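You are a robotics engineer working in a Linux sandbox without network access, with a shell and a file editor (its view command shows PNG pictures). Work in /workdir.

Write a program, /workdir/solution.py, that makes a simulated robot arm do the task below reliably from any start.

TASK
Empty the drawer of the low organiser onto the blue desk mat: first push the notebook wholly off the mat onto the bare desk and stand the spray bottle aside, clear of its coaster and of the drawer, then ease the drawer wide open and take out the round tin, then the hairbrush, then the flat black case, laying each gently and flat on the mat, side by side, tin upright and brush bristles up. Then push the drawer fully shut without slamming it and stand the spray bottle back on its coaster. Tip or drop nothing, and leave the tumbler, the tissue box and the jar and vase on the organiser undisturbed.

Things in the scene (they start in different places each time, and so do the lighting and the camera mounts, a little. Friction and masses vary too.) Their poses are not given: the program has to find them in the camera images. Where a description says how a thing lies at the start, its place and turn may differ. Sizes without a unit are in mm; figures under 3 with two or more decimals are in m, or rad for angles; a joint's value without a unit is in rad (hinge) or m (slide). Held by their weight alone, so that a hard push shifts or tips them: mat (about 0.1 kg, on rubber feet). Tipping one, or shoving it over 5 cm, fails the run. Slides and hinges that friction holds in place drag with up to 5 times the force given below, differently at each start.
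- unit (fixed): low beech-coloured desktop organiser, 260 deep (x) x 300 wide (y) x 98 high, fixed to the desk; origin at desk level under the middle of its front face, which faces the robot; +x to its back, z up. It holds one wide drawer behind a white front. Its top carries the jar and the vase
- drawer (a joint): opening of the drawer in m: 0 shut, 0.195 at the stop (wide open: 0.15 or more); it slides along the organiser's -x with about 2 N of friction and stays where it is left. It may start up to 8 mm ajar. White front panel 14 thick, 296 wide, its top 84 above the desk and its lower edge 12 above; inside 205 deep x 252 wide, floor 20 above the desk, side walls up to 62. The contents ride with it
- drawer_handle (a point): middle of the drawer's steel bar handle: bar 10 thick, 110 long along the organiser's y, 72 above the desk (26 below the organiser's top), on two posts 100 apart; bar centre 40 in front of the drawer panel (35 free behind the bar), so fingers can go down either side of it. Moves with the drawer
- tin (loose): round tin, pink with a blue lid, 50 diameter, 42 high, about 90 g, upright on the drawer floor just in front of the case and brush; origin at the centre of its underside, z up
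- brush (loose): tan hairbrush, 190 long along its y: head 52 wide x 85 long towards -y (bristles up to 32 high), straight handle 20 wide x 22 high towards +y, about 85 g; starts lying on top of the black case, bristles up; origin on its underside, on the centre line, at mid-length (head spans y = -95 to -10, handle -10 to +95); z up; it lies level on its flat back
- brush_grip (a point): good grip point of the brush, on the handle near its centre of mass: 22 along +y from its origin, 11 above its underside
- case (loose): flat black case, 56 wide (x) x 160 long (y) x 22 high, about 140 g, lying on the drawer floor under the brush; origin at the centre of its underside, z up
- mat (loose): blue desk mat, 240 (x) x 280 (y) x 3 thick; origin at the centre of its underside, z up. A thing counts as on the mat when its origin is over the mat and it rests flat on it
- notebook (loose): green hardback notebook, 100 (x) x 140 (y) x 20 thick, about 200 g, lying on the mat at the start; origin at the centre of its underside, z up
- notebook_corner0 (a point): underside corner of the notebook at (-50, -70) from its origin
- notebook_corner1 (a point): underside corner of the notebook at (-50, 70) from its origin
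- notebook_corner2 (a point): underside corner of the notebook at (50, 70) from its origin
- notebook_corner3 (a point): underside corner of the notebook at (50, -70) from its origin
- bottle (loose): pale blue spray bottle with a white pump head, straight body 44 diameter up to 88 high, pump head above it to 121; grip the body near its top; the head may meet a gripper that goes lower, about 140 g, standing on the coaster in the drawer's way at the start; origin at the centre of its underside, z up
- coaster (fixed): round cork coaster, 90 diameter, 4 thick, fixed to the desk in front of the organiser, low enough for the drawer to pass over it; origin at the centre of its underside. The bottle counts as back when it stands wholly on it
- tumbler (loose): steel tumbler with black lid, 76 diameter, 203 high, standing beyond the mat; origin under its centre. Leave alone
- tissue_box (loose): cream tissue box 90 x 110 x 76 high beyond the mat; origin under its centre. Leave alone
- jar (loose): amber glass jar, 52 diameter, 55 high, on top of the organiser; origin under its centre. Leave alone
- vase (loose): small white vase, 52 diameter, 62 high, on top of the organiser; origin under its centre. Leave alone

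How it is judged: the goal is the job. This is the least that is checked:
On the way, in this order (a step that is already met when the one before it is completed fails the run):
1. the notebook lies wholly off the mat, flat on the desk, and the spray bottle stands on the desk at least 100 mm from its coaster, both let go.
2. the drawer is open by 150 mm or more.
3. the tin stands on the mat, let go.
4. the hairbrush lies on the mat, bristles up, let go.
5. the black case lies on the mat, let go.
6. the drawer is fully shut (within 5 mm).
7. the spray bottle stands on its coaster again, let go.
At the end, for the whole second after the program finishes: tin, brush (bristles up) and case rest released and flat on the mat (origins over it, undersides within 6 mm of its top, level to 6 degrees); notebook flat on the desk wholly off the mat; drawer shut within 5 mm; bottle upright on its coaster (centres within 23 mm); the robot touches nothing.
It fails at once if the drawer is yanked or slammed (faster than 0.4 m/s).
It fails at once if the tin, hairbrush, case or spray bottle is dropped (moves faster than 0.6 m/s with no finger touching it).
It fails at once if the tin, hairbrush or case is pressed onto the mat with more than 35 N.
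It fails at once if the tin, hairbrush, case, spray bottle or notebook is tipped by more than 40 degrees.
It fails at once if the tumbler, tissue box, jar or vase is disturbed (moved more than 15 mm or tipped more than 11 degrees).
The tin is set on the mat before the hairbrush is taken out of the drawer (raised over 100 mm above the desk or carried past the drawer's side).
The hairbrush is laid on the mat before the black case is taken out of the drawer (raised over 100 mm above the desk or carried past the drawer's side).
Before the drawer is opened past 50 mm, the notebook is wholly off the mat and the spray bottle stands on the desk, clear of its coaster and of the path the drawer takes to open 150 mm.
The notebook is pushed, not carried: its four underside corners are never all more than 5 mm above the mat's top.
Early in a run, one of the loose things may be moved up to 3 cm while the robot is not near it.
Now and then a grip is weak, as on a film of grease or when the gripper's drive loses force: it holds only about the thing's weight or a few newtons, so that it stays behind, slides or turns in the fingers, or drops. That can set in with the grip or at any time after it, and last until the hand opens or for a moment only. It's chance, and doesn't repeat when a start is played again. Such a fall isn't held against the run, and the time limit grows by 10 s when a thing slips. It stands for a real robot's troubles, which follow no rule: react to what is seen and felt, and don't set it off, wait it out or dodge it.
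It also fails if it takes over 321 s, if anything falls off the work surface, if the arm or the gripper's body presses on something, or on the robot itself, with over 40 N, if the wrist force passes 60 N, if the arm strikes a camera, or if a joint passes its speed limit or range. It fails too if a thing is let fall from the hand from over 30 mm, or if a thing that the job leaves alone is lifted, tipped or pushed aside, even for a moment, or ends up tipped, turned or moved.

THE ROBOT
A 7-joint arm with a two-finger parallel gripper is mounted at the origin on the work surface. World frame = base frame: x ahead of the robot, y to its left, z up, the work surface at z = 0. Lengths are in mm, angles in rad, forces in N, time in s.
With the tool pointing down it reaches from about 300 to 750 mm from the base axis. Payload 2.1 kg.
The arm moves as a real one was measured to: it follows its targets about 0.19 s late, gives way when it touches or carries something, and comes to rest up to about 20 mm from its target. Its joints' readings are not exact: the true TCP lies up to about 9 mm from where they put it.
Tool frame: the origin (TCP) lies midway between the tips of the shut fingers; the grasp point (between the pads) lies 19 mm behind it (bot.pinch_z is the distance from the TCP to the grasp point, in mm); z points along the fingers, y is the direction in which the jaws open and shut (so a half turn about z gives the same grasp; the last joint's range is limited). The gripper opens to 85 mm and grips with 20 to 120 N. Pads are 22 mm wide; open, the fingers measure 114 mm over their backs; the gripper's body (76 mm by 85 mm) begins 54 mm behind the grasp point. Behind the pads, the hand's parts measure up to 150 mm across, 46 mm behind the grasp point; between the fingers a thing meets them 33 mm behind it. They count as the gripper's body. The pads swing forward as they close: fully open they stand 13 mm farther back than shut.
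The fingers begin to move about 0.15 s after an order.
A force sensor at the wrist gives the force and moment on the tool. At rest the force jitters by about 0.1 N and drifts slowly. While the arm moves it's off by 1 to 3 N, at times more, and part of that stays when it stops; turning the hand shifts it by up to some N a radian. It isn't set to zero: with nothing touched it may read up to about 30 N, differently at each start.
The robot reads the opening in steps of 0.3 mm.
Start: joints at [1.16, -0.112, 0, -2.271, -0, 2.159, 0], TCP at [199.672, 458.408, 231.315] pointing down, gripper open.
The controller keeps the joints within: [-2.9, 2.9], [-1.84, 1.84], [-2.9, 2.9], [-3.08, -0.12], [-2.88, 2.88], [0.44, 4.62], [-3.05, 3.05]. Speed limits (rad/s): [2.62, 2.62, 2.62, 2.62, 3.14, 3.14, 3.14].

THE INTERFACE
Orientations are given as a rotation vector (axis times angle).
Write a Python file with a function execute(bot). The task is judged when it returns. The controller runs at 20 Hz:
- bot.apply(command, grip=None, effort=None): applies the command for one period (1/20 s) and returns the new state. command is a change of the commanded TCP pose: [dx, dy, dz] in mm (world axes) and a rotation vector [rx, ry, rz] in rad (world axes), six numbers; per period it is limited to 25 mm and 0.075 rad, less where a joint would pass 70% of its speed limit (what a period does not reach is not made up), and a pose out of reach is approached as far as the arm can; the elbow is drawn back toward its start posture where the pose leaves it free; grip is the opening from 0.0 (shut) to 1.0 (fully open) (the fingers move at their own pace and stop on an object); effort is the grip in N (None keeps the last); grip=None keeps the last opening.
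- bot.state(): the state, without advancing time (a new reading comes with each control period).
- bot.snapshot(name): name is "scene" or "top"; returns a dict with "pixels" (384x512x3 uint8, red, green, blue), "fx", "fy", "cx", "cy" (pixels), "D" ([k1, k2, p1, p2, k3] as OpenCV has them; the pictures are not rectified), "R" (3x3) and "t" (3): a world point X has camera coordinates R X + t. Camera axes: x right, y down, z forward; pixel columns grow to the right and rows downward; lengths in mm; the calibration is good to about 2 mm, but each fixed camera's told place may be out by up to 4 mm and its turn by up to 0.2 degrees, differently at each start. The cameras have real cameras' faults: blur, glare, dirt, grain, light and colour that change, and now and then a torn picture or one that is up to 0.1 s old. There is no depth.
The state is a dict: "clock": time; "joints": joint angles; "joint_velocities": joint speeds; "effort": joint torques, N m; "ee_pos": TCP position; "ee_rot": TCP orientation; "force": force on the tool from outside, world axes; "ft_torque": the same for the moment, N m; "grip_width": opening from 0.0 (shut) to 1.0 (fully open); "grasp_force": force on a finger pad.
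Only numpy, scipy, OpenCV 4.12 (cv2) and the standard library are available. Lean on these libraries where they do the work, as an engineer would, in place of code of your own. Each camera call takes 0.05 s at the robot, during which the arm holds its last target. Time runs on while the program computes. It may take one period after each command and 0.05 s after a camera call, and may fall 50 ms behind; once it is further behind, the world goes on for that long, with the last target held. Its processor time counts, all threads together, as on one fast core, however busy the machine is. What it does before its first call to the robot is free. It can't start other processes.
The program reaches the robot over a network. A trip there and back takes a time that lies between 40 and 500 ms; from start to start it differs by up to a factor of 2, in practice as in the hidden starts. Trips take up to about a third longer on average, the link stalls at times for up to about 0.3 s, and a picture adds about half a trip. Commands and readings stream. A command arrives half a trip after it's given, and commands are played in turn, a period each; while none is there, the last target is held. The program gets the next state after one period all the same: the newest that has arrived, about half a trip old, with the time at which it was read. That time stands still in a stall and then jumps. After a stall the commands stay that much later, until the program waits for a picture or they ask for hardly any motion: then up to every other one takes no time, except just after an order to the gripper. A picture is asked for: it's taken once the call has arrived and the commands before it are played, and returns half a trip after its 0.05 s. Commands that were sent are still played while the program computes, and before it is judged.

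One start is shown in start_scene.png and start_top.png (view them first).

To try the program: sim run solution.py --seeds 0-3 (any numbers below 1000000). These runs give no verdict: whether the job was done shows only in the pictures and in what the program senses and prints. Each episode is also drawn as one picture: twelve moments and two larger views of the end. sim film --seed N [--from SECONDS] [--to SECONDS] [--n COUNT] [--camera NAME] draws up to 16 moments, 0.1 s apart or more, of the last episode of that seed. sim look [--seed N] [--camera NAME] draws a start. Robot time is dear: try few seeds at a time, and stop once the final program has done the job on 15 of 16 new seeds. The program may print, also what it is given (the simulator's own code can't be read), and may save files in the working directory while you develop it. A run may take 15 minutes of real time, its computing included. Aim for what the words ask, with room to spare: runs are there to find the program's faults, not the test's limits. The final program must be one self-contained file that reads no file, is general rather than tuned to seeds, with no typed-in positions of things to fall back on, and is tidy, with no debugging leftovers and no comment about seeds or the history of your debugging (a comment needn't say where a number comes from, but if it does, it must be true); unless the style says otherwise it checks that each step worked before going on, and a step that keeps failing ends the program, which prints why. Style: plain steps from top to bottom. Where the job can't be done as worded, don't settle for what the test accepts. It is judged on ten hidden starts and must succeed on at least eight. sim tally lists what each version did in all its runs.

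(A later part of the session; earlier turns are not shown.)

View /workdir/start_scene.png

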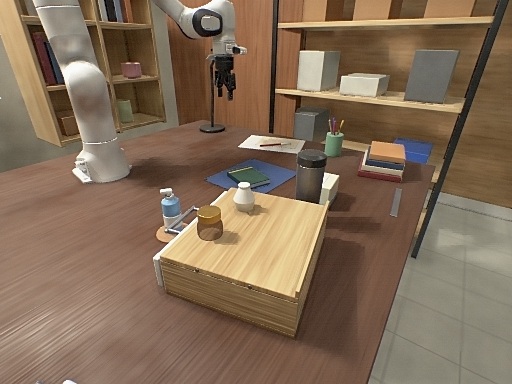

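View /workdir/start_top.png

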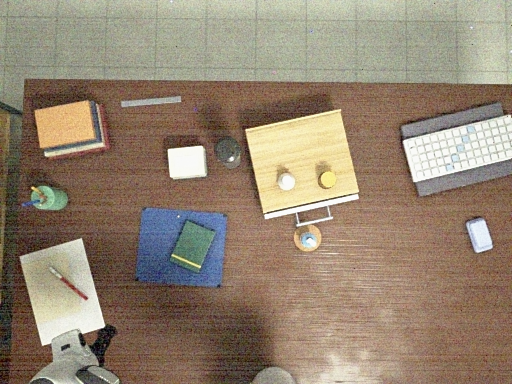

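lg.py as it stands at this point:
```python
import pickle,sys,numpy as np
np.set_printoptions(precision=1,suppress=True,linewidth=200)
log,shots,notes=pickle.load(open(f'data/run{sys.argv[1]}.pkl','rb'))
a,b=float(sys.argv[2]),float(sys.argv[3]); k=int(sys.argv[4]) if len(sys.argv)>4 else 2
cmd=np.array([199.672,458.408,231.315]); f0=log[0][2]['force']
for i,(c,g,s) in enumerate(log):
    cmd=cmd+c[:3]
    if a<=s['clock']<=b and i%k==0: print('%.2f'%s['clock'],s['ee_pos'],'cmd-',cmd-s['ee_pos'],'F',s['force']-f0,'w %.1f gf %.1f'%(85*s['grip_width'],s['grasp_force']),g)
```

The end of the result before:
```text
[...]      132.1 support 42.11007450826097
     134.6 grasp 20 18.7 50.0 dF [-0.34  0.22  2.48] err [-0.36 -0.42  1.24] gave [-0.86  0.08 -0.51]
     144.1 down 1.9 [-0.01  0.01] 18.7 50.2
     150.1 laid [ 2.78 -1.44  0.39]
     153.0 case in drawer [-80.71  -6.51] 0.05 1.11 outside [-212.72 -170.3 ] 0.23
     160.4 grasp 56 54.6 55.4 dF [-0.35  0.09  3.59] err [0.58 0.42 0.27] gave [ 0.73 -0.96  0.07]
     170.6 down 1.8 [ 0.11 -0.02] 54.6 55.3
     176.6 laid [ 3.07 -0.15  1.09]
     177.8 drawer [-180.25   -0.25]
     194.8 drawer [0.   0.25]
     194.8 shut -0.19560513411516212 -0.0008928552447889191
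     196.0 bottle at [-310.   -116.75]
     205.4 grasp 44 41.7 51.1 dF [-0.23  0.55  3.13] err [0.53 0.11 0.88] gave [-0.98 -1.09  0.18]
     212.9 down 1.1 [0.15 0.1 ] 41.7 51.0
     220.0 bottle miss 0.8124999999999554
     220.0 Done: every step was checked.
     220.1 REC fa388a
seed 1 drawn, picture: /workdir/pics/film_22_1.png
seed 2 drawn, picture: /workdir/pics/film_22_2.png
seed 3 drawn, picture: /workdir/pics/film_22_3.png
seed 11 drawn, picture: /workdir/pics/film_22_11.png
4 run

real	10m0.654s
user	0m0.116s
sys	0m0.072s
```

View /workdir/pics/film_22_3.png

```bash
cd /workdir; echo drawer3; python3 lg.py 3 81 89 4; echo shut3; python3 lg.py 3 183 191 4; echo tin11; python3 lg.py 11 99 110 5; echo brush11; python3 lg.py 11 128 133 3
```

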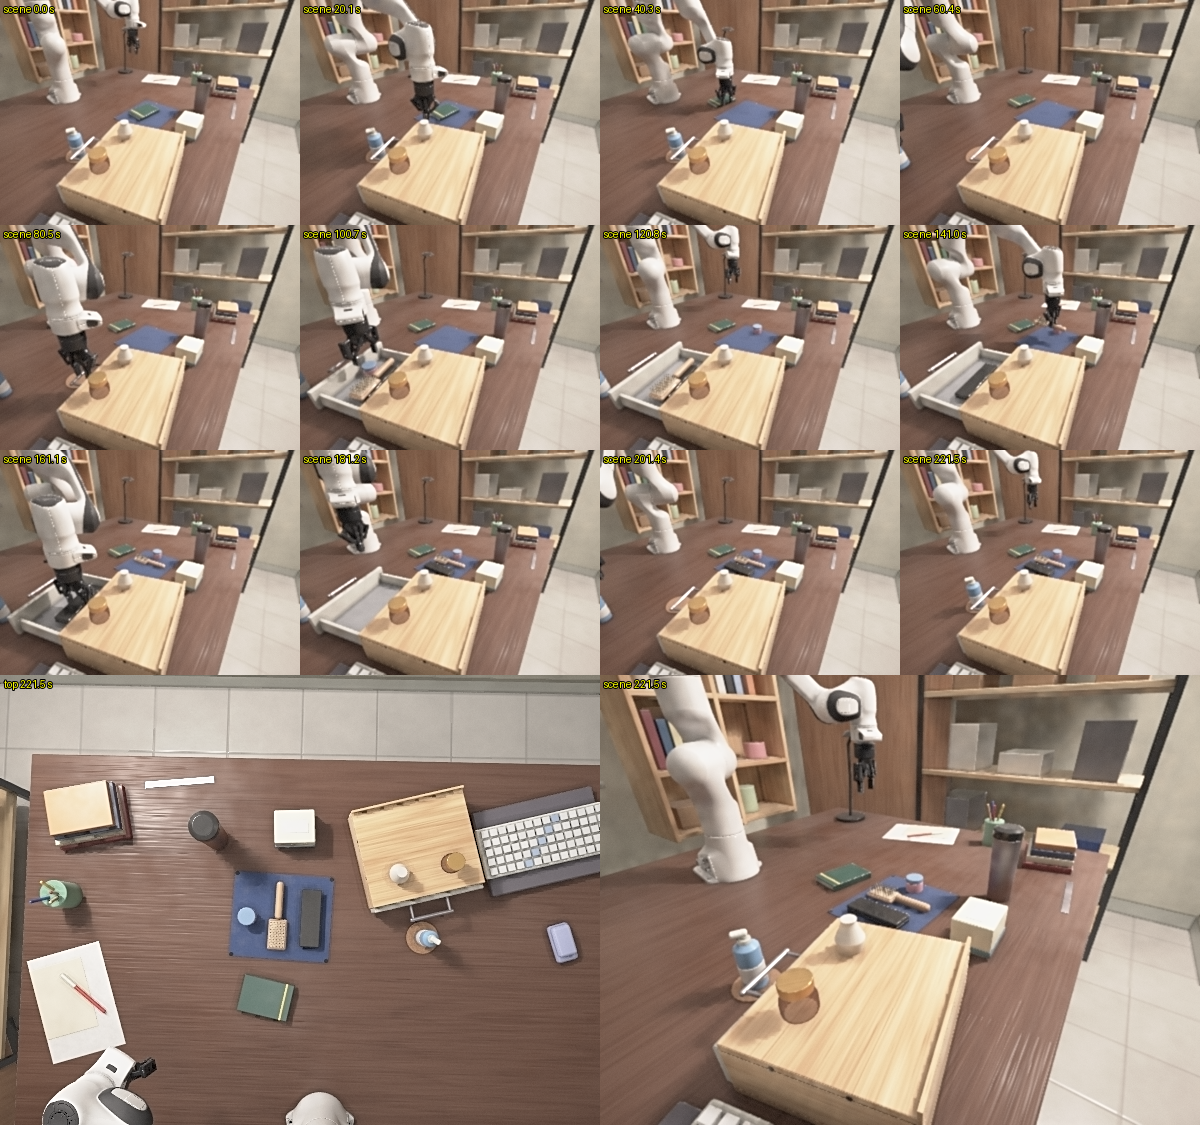

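```text
drawer3
81.09 [ 568.1 -292.9   61.9] cmd- [ 4.2 14.2  4. ] F [-3.7  1.7  2.7] w 8.1 gf 51.3 None
81.28 [ 568.1 -292.9   61.9] cmd- [-1.7 16.   6.7] F [-3.6  1.8  3.5] w 8.1 gf 51.4 None
81.48 [ 568.1 -292.9   61.9] cmd- [-6.4 16.1  9.3] F [-3.6  1.8  3.4] w 8.1 gf 51.4 None
81.68 [ 568.  -292.8   61.9] cmd- [-10.4  16.1   9.3] F [-0.7  0.5  1.1] w 8.1 gf 51.1 None
81.88 [ 567.9 -292.8   61.9] cmd- [-17.1  14.9   9.3] F [0.9 1.  0.1] w 8.1 gf 51.0 None
82.08 [ 567.9 -292.8   61.9] cmd- [-26.2  12.6   9.4] F [ 3.1  1.2 -0.2] w 8.1 gf 50.9 None
82.29 [ 567.9 -292.9   61.8] cmd- [-37.2   9.9   9.4] F [ 6.9  2.1 -1.1] w 8.1 gf 50.8 None
82.48 [ 567.2 -293.1   61.8] cmd- [-49.1   6.9   9.5] F [ 9.5  2.7 -1.2] w 8.1 gf 50.9 None
82.68 [ 559.3 -295.1   61.8] cmd- [-54.8   5.4   9.6] F [ 8.5  2.2 -1.5] w 8.1 gf 50.9 None
82.88 [ 546.7 -298.2   61.7] cmd- [-56.7   4.9   9.7] F [ 8.9  2.9 -1.2] w 8.1 gf 50.9 None
83.09 [ 532.4 -301.7   61.6] cmd- [-57.3   4.7   9.8] F [ 9.   3.4 -1.9] w 8.1 gf 50.9 None
83.17 [ 527.1 -303.    61.6] cmd- [-66.9   2.2   9.8] F [ 9.7  3.4 -1.8] w 8.1 gf 50.9 None
83.49 [ 503.1 -308.9   61.5] cmd- [-57.6   4.4  10. ] F [ 9.2  2.6 -1.9] w 8.1 gf 50.9 None
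83.67 [ 489.9 -312.2   61.4] cmd- [-58.3   4.2  10.1] F [ 8.9  2.6 -1.6] w 8.1 gf 50.9 None
83.89 [ 473.3 -316.3   61.3] cmd- [-54.4   5.1  10.2] F [ 9.   2.8 -1.8] w 8.1 gf 50.9 None
83.89 [ 473.3 -316.3   61.3] cmd- [-65.8   2.2  10.2] F [ 9.   2.8 -1.8] w 8.1 gf 50.9 None
84.28 [ 446.8 -322.9   61.3] cmd- [-48.9   6.4  10.3] F [ 8.7  2.5 -2.3] w 8.1 gf 50.8 None
84.49 [ 435.8 -325.6   61.2] cmd- [-45.5   7.2  10.3] F [ 9.7  2.5 -2.1] w 8.1 gf 50.8 None
84.69 [ 425.7 -328.1   61.2] cmd- [-40.7   8.4  10.4] F [ 9.2  2.  -2.6] w 8.1 gf 50.8 None
84.89 [ 416.9 -330.3   61.1] cmd- [-34.9   9.8  10.4] F [ 8.9  2.1 -2.5] w 8.1 gf 50.8 None
85.09 [ 410.5 -331.9   61.1] cmd- [-29.3  11.2  10.5] F [ 9.1  1.7 -2.6] w 8.1 gf 50.8 None
85.29 [ 406.6 -332.9   61.1] cmd- [-25.4  12.2  10.5] F [ 8.7  1.9 -3. ] w 8.1 gf 50.7 None
85.48 [ 405.  -333.3   61.1] cmd- [-26.   14.1  11. ] F [ 8.9  1.7 -3. ] w 8.1 gf 50.7 None
85.69 [ 404.8 -333.3   61.1] cmd- [-30.9  15.4  11.7] F [ 8.9  1.8 -3. ] w 8.1 gf 50.7 None
85.89 [ 404.8 -333.3   61.1] cmd- [-33.9  15.3  11.8] F [ 9.   1.9 -2.7] w 8.1 gf 50.7 None
86.09 [ 404.  -333.5   61.1] cmd- [-36.4  15.1  11.8] F [ 9.1  1.  -2.8] w 8.1 gf 50.8 None
86.27 [ 402.9 -333.8   61.1] cmd- [-39.7  13.7  11.9] F [ 9.3  1.  -3.1] w 8.1 gf 50.8 None
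86.42 [ 401.  -334.3   61.1] cmd- [-41.4  13.4  11.9] F [ 9.5  1.1 -3. ] w 8.1 gf 50.8 None
86.68 [ 396.2 -335.4   61.1] cmd- [-4.  20.7 11.8] F [ 9.   1.3 -2.7] w 8.1 gf 50.6 0.14241608118657298
86.88 [ 392.1 -336.4   61.1] cmd- [ 0.  21.7 11.8] F [ 7.9  0.4 -4. ] w 8.1 gf 50.6 0.3287548790007806
87.09 [ 392.3 -336.3   61. ] cmd- [-0.1 21.6 11.8] F [ 0.4 -0.9 -0.6] w 10.5 gf 0.1 None
87.29 [ 393.5 -332.2   61.7] cmd- [-1.3 17.5 11.1] F [ 0.1  0.1 -0. ] w 26.5 gf 0.0 None
87.48 [ 394.1 -331.5   61.9] cmd- [-1.9 16.8 10.9] F [ 0.1 -0.2 -0.1] w 31.9 gf 0.0 None
87.62 [ 394.1 -331.5   61.9] cmd- [ 7.8 13.8 15.2] F [-0.  -0.1 -0. ] w 31.9 gf 0.0 None
87.89 [ 394.1 -331.5   61.9] cmd- [10.6 12.4 29.7] F [ 0.1 -0.1 -0.1] w 31.9 gf 0.0 None
88.07 [ 396.4 -333.3   63.8] cmd- [ 9.9 14.7 44.6] F [-0.3  0.3 -0.6] w 31.9 gf 0.0 None
88.29 [ 403.4 -338.1   72.7] cmd- [-4.2 25.1 44.6] F [-0.9 -0.6 -1.2] w 31.9 gf 0.2 None
88.48 [ 406.3 -339.5   86.5] cmd- [-9.2 28.7 40.4] F [-0.   0.3 -0.4] w 31.9 gf 0.0 None
88.68 [ 407.4 -337.6  103.4] cmd- [-7.1 22.  57.9] F [ 0.2 -0.1  0.3] w 31.9 gf 0.0 None
88.88 [ 404.7 -335.3  111.4] cmd- [-4.2 17.2 84. ] F [ 0.6  0.6 -0.5] w 31.9 gf 0.0 None
shut3
183.03 [ 380.4 -222.6   71.4] cmd- [17.  17.2  4.5] F [0.2 0.2 0.1] w 0.0 gf 0.0 None
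183.23 [ 386.7 -221.    72.5] cmd- [20.9 17.9  2.2] F [-0.4 -0.2 -0.4] w 0.0 gf 0.0 None
183.43 [ 394.7 -219.7   72.4] cmd- [24.9 19.8  1.7] F [-6.6 -1.9  5.6] w 0.0 gf 3.7 None
183.62 [ 394.9 -219.7   72.4] cmd- [38.  23.2  1.4] F [-8.8 -1.3  5.7] w -0.0 gf 4.6 None
183.82 [ 399.2 -218.6   72.5] cmd- [50.2 24.3 -0.1] F [-10.   -0.6   5.7] w -0.0 gf 4.8 None
184.03 [ 412.7 -215.3   72.5] cmd- [52.5 24.2 -1. ] F [-9.6 -0.8  5.2] w -0.0 gf 4.7 None
184.23 [ 427.  -211.8   72.5] cmd- [50.2 26.4 -0.4] F [-9.2 -0.9  6.1] w -0.0 gf 4.7 None
184.43 [ 441.4 -208.2   72.5] cmd- [50.7 26.7 -0.9] F [-9.5 -0.5  6.6] w -0.0 gf 4.7 None
184.63 [ 455.8 -204.6   72.6] cmd- [50.6 26.7 -1.6] F [-9.3 -0.4  7.2] w -0.0 gf 4.7 None
184.82 [ 469.6 -201.2   72.7] cmd- [50.1 26.7 -2.2] F [-9.6  0.2  6.8] w -0.0 gf 4.7 None
185.03 [ 484.8 -197.5   72.7] cmd- [46.8 26.  -2.8] F [-9.4  0.5  7.1] w -0.0 gf 4.7 None
185.19 [ 495.7 -194.8   72.7] cmd- [45.7 24.9 -3.4] F [-9.6  0.2  7.5] w -0.0 gf 4.7 None
185.43 [ 510.7 -191.    72.8] cmd- [38.3 21.7 -4. ] F [-9.6 -0.   7.5] w -0.0 gf 4.7 None
185.60 [ 519.6 -188.8   72.8] cmd- [35.4 21.  -4.6] F [-9.  -0.1  7.5] w -0.0 gf 4.6 None
185.82 [ 529.6 -186.4   72.9] cmd- [29.2 19.6 -5.3] F [-9.6  0.3  8.5] w -0.0 gf 4.6 None
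186.03 [ 536.7 -184.6   72.9] cmd- [27.  17.  -7.1] F [-9.1  0.3  8.8] w -0.0 gf 4.6 None
186.21 [ 540.8 -183.7   72.9] cmd- [22.9 16.  -7.1] F [-9.   0.7  9.3] w -0.0 gf 4.6 None
186.43 [ 543.2 -183.    72.8] cmd- [21.1 17.8 -6.5] F [-9.3  0.6  9.5] w -0.0 gf 4.5 None
186.62 [ 543.7 -182.9   72.8] cmd- [24.8 18.7 -7.1] F [-9.5  0.6  9.4] w -0.0 gf 4.6 None
186.83 [ 546.2 -182.3   72.9] cmd- [26.5 19.2 -7.8] F [-9.5  0.3  9.4] w -0.0 gf 4.6 None
187.03 [ 550.6 -181.2   72.9] cmd- [26.4 19.3 -8.4] F [-9.4  0.7  9.9] w -0.0 gf 4.6 None
187.22 [ 555.2 -180.1   72.9] cmd- [26.1 19.3 -9. ] F [-9.   0.2 10. ] w -0.0 gf 4.6 None
187.41 [ 559.4 -179.    72.9] cmd- [26.1 19.4 -9.6] F [-9.1 -0.  10.4] w -0.0 gf 4.6 None
187.63 [ 564.3 -177.8   72.9] cmd- [ 25.5  19.3 -10.3] F [-9.3  0.3 10.4] w -0.0 gf 4.6 None
187.83 [ 568.1 -177.5   71.3] cmd- [25.9 20.5 -8.7] F [-9.4 -0.2  9.5] w -0.0 gf 4.6 None
188.03 [ 570.3 -177.6   69.9] cmd- [28.2 23.6 -6.3] F [-11.2  -0.5  10. ] w -0.0 gf 5.7 None
188.23 [ 570.3 -177.6   70. ] cmd- [34.2 26.  -6.8] F [-12.9  -1.4  10.4] w -0.0 gf 6.7 None
188.43 [ 570.4 -177.5   70. ] cmd- [40.7 26.6 -7.6] F [-15.2  -2.4  11.1] w -0.0 gf 7.9 None
188.63 [ 570.4 -177.4   70.1] cmd- [44.8 27.9 -7.6] F [-17.3  -2.7  12. ] w -0.0 gf 9.0 None
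188.82 [ 570.5 -177.4   70.1] cmd- [48.9 29.3 -7.6] F [-19.3  -3.   12.6] w -0.0 gf 10.0 None
189.02 [ 570.7 -177.4   70.1] cmd- [53.  30.7 -7.6] F [-21.6  -3.2  13.5] w -0.0 gf 11.1 None
189.21 [ 570.8 -177.4   70.2] cmd- [55.  31.4 -7.6] F [-23.9  -3.5  14.4] w -0.0 gf 12.3 None
189.43 [ 570.9 -177.4   70.2] cmd- [25.1 23.  -7.7] F [-26.   -3.7  15.1] w -0.0 gf 13.4 None
189.62 [ 570.3 -177.6   69.9] cmd- [-4.9 16.2 -4.3] F [-17.6  -0.9  15.9] w -0.0 gf 9.0 None
189.82 [ 570.5 -178.6   66.2] cmd- [-23.4  13.    2.2] F [-1.8 -0.1  2.7] w -0.0 gf 0.9 None
190.03 [ 559.9 -181.6   53.8] cmd- [-9.  16.  27.2] F [-0.4  0.8 -1. ] w 0.0 gf 0.0 None
190.22 [ 553.8 -184.4   57.5] cmd- [-6.6 17.8 56.8] F [-0.2  0.  -0.9] w 0.0 gf 0.0 None
190.43 [ 554.5 -183.6   78.8] cmd- [-5.9 16.5 79.7] F [ 0.4  0.1 -0.7] w 0.0 gf 0.0 None
190.63 [ 555.9 -183.5  120.7] cmd- [-7.6 16.5 67.6] F [ 0.2 -0.4  0.2] w 0.0 gf 0.0 None
190.82 [ 556.2 -183.2  163.2] cmd- [-12.3  18.9  29.2] F [ 1.4 -0.2  0.8] w 0.0 gf 0.0 None
tin11
99.00 [ 471.4 -290.    31.2] cmd- [-2.6  2.9  3.2] F [ 0.1 -0.1 -0.6] w 47.9 gf 51.5 None
99.25 [ 471.2 -289.9   30.8] cmd- [-2.3  2.8  3.6] F [-1.1  0.5  3.8] w 47.9 gf 51.9 None
99.51 [ 471.2 -289.9   30.8] cmd- [-9.7  4.3 14.7] F [-0.6  0.7  3.8] w 47.9 gf 51.9 None
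99.76 [ 470.4 -292.    31.6] cmd- [-8.6  7.3 26.1] F [-0.2  0.3 -0.8] w 47.9 gf 51.5 None
100.02 [ 470.6 -292.2   40. ] cmd- [-8.1 10.  34.6] F [-0.1  0.  -0.8] w 47.9 gf 51.5 None
100.17 [ 470.2 -292.4   50.7] cmd- [-7.7 10.7 39.4] F [-0.  -0.4 -1. ] w 47.9 gf 51.5 None
100.51 [ 471.  -291.9   73.2] cmd- [-10.    9.2  25.8] F [-0.2 -0.2 -0.2] w 47.9 gf 51.5 None
100.77 [ 470.7 -290.4   81.1] cmd- [-10.4   7.   18.7] F [-0.2 -0.1 -0.7] w 47.9 gf 51.5 None
101.00 [ 470.1 -290.3   87.3] cmd- [-8.6  8.3 13.4] F [-0.4 -0.  -0.5] w 47.9 gf 51.5 None
101.26 [ 470.  -290.3   87.9] cmd- [-7.3 16.5 11. ] F [-0.4  0.  -0.9] w 47.9 gf 51.5 None
101.52 [ 469.7 -287.3   87.2] cmd- [-11.1  33.7  12. ] F [-0.3 -0.9 -0.6] w 47.9 gf 51.5 None
101.76 [ 466.8 -274.5   86.2] cmd- [-13.4  50.1  12.9] F [ 0.1 -0.4 -0.8] w 47.9 gf 51.5 None
101.98 [ 463.3 -254.1   86.7] cmd- [-16.6  65.6  12.4] F [-0.2 -0.1 -1.2] w 47.9 gf 51.5 None
102.27 [ 457.8 -216.3   86.6] cmd- [-18.7  68.1  12.5] F [-0.7 -0.  -0.2] w 47.9 gf 51.5 None
102.51 [ 451.2 -178.5   86.7] cmd- [-19.9  71.9  12.4] F [ 0.  -0.3 -0.8] w 47.9 gf 51.5 None
102.76 [ 443.1 -136.3   87.2] cmd- [-18.5  72.7  11.9] F [-0.7 -0.5 -0.3] w 47.9 gf 51.5 None
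103.01 [434.5 -94.4  87.8] cmd- [-17.   66.7  11.2] F [-0.2 -0.  -0.4] w 47.9 gf 51.5 None
103.24 [427.1 -57.1  88.4] cmd- [-15.3  58.2  10.7] F [-0.5  0.2 -0.4] w 47.9 gf 51.5 None
103.52 [419.  -20.1  89. ] cmd- [-11.2  41.1   9.5] F [-0.1 -0.1 -0.5] w 47.9 gf 51.5 None
103.76 [413.7   4.2  89.4] cmd- [-7.3 26.7  8.5] F [-0.9  0.3 -0.8] w 47.9 gf 51.5 None
104.02 [410.1  20.1  88.8] cmd- [ 4.2 15.3  4.4] F [-0.7  0.  -0.7] w 47.9 gf 51.5 None
104.13 [409.3  23.8  88.6] cmd- [12.5 24.8  6. ] F [-0.5  0.1 -0.8] w 47.9 gf 51.5 None
104.52 [412.4  32.8  89.1] cmd- [25.  43.5  5.6] F [-0.4 -0.  -0.5] w 47.9 gf 51.5 None
104.76 [425.1  52.1  90.2] cmd- [32.5 59.   4.5] F [-0.5 -0.5 -1.1] w 47.9 gf 51.5 None
105.01 [442.1  82.9  90.7] cmd- [36.6 64.7  4. ] F [-0.4 -0.2 -0.7] w 47.9 gf 51.5 None
105.25 [461.7 118.2  91.1] cmd- [35.9 61.8  3.5] F [ 0.2  0.3 -0.5] w 47.9 gf 51.5 None
105.51 [482.8 155.5  90.8] cmd- [28.3 47.7  3.8] F [-0.3 -0.1 -0.2] w 47.9 gf 51.5 None
105.75 [499.1 186.   89.9] cmd- [20.9 25.1  3.1] F [-0.4  0.  -0.3] w 47.9 gf 51.5 None
106.02 [512.1 205.6  88.1] cmd- [13.4  8.5  0.2] F [-0.3  0.5 -0.6] w 47.9 gf 49.4 None
106.27 [520.4 208.   85.6] cmd- [ -2.9   2.3 -18.5] F [-0.  -0.1 -0.5] w 47.9 gf 51.5 None
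106.50 [520.7 207.5  78.5] cmd- [ -5.6   3.1 -33.4] F [-0.3  0.1 -0.4] w 47.9 gf 51.5 None
106.75 [516.4 206.7  56.3] cmd- [ -0.3   4.1 -22.9] F [-0.4 -0.5 -0.4] w 47.9 gf 51.5 None
107.01 [514.  206.4  34. ] cmd- [ 9.2  9.4 -0.2] F [-0.3 -0.  -1.2] w 47.9 gf 51.5 None
107.25 [513.9 206.7  26.4] cmd- [8.9 7.  9.1] F [-0.8  0.  -1.2] w 47.9 gf 51.5 None
107.50 [519.3 208.   28. ] cmd- [-1.   2.9 12.6] F [-0.4  0.3 -0.7] w 47.9 gf 51.5 None
107.76 [521.3 207.5  28.8] cmd- [-6.4  5.6  4.6] F [-0.4 -0.2 -0.9] w 47.9 gf 51.5 None
107.99 [521.3 207.4  28.6] cmd- [-8.4  6.3  0.2] F [-0.4 -0.1 -0.8] w 47.9 gf 51.5 None
108.23 [517.1 209.1  26.6] cmd- [-2.7  2.2 -1.3] F [-0.8  0.4 -0.4] w 47.9 gf 51.5 None
108.48 [513.9 208.2  23.6] cmd- [ 9.6  4.9 -1.7] F [-0.1 -0.1 -0.9] w 47.9 gf 51.5 None
108.74 [515.8 205.3  20.1] cmd- [ 7.7  9.3 -1.7] F [-0.2 -0.1 -0.4] w 47.9 gf 51.5 None
109.02 [518.2 206.3  18.9] cmd- [ 4.8  9.3 -1.9] F [-0.8 -0.7  2.5] w 47.9 gf 51.7 None
109.26 [518.6 206.8  18.9] cmd- [4.6 8.1 4.8] F [-1.4 -0.8  3.5] w 47.9 gf 51.8 None
109.51 [518.6 206.8  18.9] cmd- [4.6 8.  4.8] F [-1.2 -1.1  3.9] w 47.9 gf 51.9 0.7826229508196721
109.76 [519.6 207.4  19.6] cmd- [3.6 7.4 4.1] F [-0.6  0.1  0.4] w 57.7 gf 0.0 None
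brush11
128.06 [ 521.9 -234.8   48.9] cmd- [-9.   5.9 11. ] F [-0.1 -0.2 -0.1] w 46.2 gf 0.0 0.27250685669200614
128.17 [ 521.9 -234.8   48.8] cmd- [-8.9  5.9 11.1] F [-0.  -0.2  0.1] w 38.7 gf 0.0 0.13723803679444954
128.36 [ 521.9 -234.7   48.8] cmd- [-8.9  5.9 11.1] F [-0.1 -0.1  0.2] w 23.8 gf 0.0 None
128.52 [ 522.  -234.8   49.4] cmd- [-9.   5.9 10.5] F [ 0.2  0.1 -0.6] w 18.7 gf 50.2 None
128.67 [ 521.5 -234.5   49. ] cmd- [-8.6  5.6 10.9] F [-0.   0.   0.6] w 18.7 gf 50.3 None
128.82 [ 521.4 -234.4   48.9] cmd- [-8.5  5.6 11. ] F [ 0.  -0.1  0. ] w 19.3 gf 20.3 None
128.97 [ 521.4 -234.4   48.9] cmd- [-7.   3.9 12. ] F [-0.1 -0.   0.2] w 19.3 gf 20.3 None
129.11 [ 521.4 -234.4   48.9] cmd- [-4.1  3.1 17.2] F [-0.1  0.   0.5] w 19.3 gf 20.3 None
129.27 [ 521.2 -234.9   49. ] cmd- [-1.8  2.9 26.6] F [-0.1 -0.2 -0.4] w 19.3 gf 20.2 None
129.41 [ 521.1 -235.2   49.9] cmd- [-1.2  3.5 35.9] F [-0.2  0.1 -1. ] w 19.3 gf 20.0 None
129.56 [ 521.9 -235.5   56. ] cmd- [-2.5  5.9 37.8] F [ 0.2 -0.2 -0.9] w 19.3 gf 19.5 None
129.71 [ 523.6 -236.    66.7] cmd- [-9.7 10.2 29.5] F [-0.2 -0.1 -1. ] w 18.7 gf 53.8 None
129.87 [ 524.2 -236.1   77.9] cmd- [-10.4  10.3  18.3] F [ 0.1  0.3 -0.3] w 18.7 gf 53.8 None
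130.02 [ 523.8 -235.5   84.2] cmd- [-10.    9.7  12. ] F [ 0.  -0.2 -0.2] w 18.7 gf 53.8 None
130.17 [ 522.4 -234.7   84.8] cmd- [-6.5 10.  10.2] F [-0.2  0.  -0.5] w 18.7 gf 53.8 None
130.32 [ 521.4 -234.    83.9] cmd- [-5.7 14.  11.2] F [ 0.1 -0.3 -0.7] w 18.7 gf 53.8 None
130.46 [ 521.  -232.    83.1] cmd- [-7.3 23.1 12.6] F [-0.2 -0.5 -0.8] w 18.7 gf 53.8 None
130.62 [ 520.1 -226.    82.2] cmd- [-9.3 32.1 14.2] F [ 0.5 -0.1 -0.9] w 18.7 gf 53.8 None
130.77 [ 518.4 -215.2   82.4] cmd- [-10.9  39.7  13.1] F [-0.   0.  -0.7] w 18.7 gf 53.8 None
130.92 [ 516.5 -199.1   83.1] cmd- [-12.9  44.8  12.4] F [-0.5 -0.5 -0.1] w 18.7 gf 53.8 None
131.07 [ 513.5 -179.2   83. ] cmd- [-14.2  48.1  12.5] F [ 0.1 -0.9 -0.9] w 18.7 gf 53.8 None
131.19 [ 510.4 -161.    82.7] cmd- [-15.7  54.3  12.8] F [-0.7 -0.5 -0.4] w 18.7 gf 53.8 None
131.37 [ 505.5 -133.2   82.6] cmd- [-15.4  51.5  12.9] F [-0.1  0.1 -0.5] w 18.7 gf 53.8 None
131.52 [ 500.9 -108.9   82.9] cmd- [-15.3  51.6  12.6] F [-0.6  0.5 -1. ] w 18.7 gf 53.8 None
131.67 [496.1 -84.1  83.3] cmd- [-14.7  49.9  12.3] F [ 0.1 -0.3 -0.1] w 18.7 gf 53.8 None
131.82 [490.8 -57.7  83.6] cmd- [-13.3  44.7  12. ] F [-0.4  0.6 -0.8] w 18.7 gf 53.8 None
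131.97 [486.2 -35.5  83.9] cmd- [-12.1  40.7  11.7] F [-0.   0.2 -1.2] w 18.7 gf 53.8 None
132.10 [482.1 -16.6  84.1] cmd- [-10.8  36.7  11.4] F [ 0.1  1.  -0.2] w 18.7 gf 53.8 None
132.27 [477.7   3.7  84.4] cmd- [-8.5 27.5 11.2] F [-0.3  0.8 -0.3] w 18.7 gf 53.8 None
132.41 [474.9  17.4  84.6] cmd- [-6.5 20.6 11. ] F [-0.1  0.2 -0.7] w 18.7 gf 53.8 None
132.57 [472.8  28.6  84.6] cmd- [-4.8 11.6 10.9] F [-0.6 -0.1 -1. ] w 18.7 gf 53.8 None
132.71 [471.2  34.7  84.6] cmd- [5.  7.2 6.8] F [ 0.  -0.3 -0.8] w 18.7 gf 53.8 None
132.87 [470.6  37.2  84.7] cmd- [6.9 5.8 7.2] F [ 0.1  0.1 -0.5] w 18.7 gf 53.8 None
```

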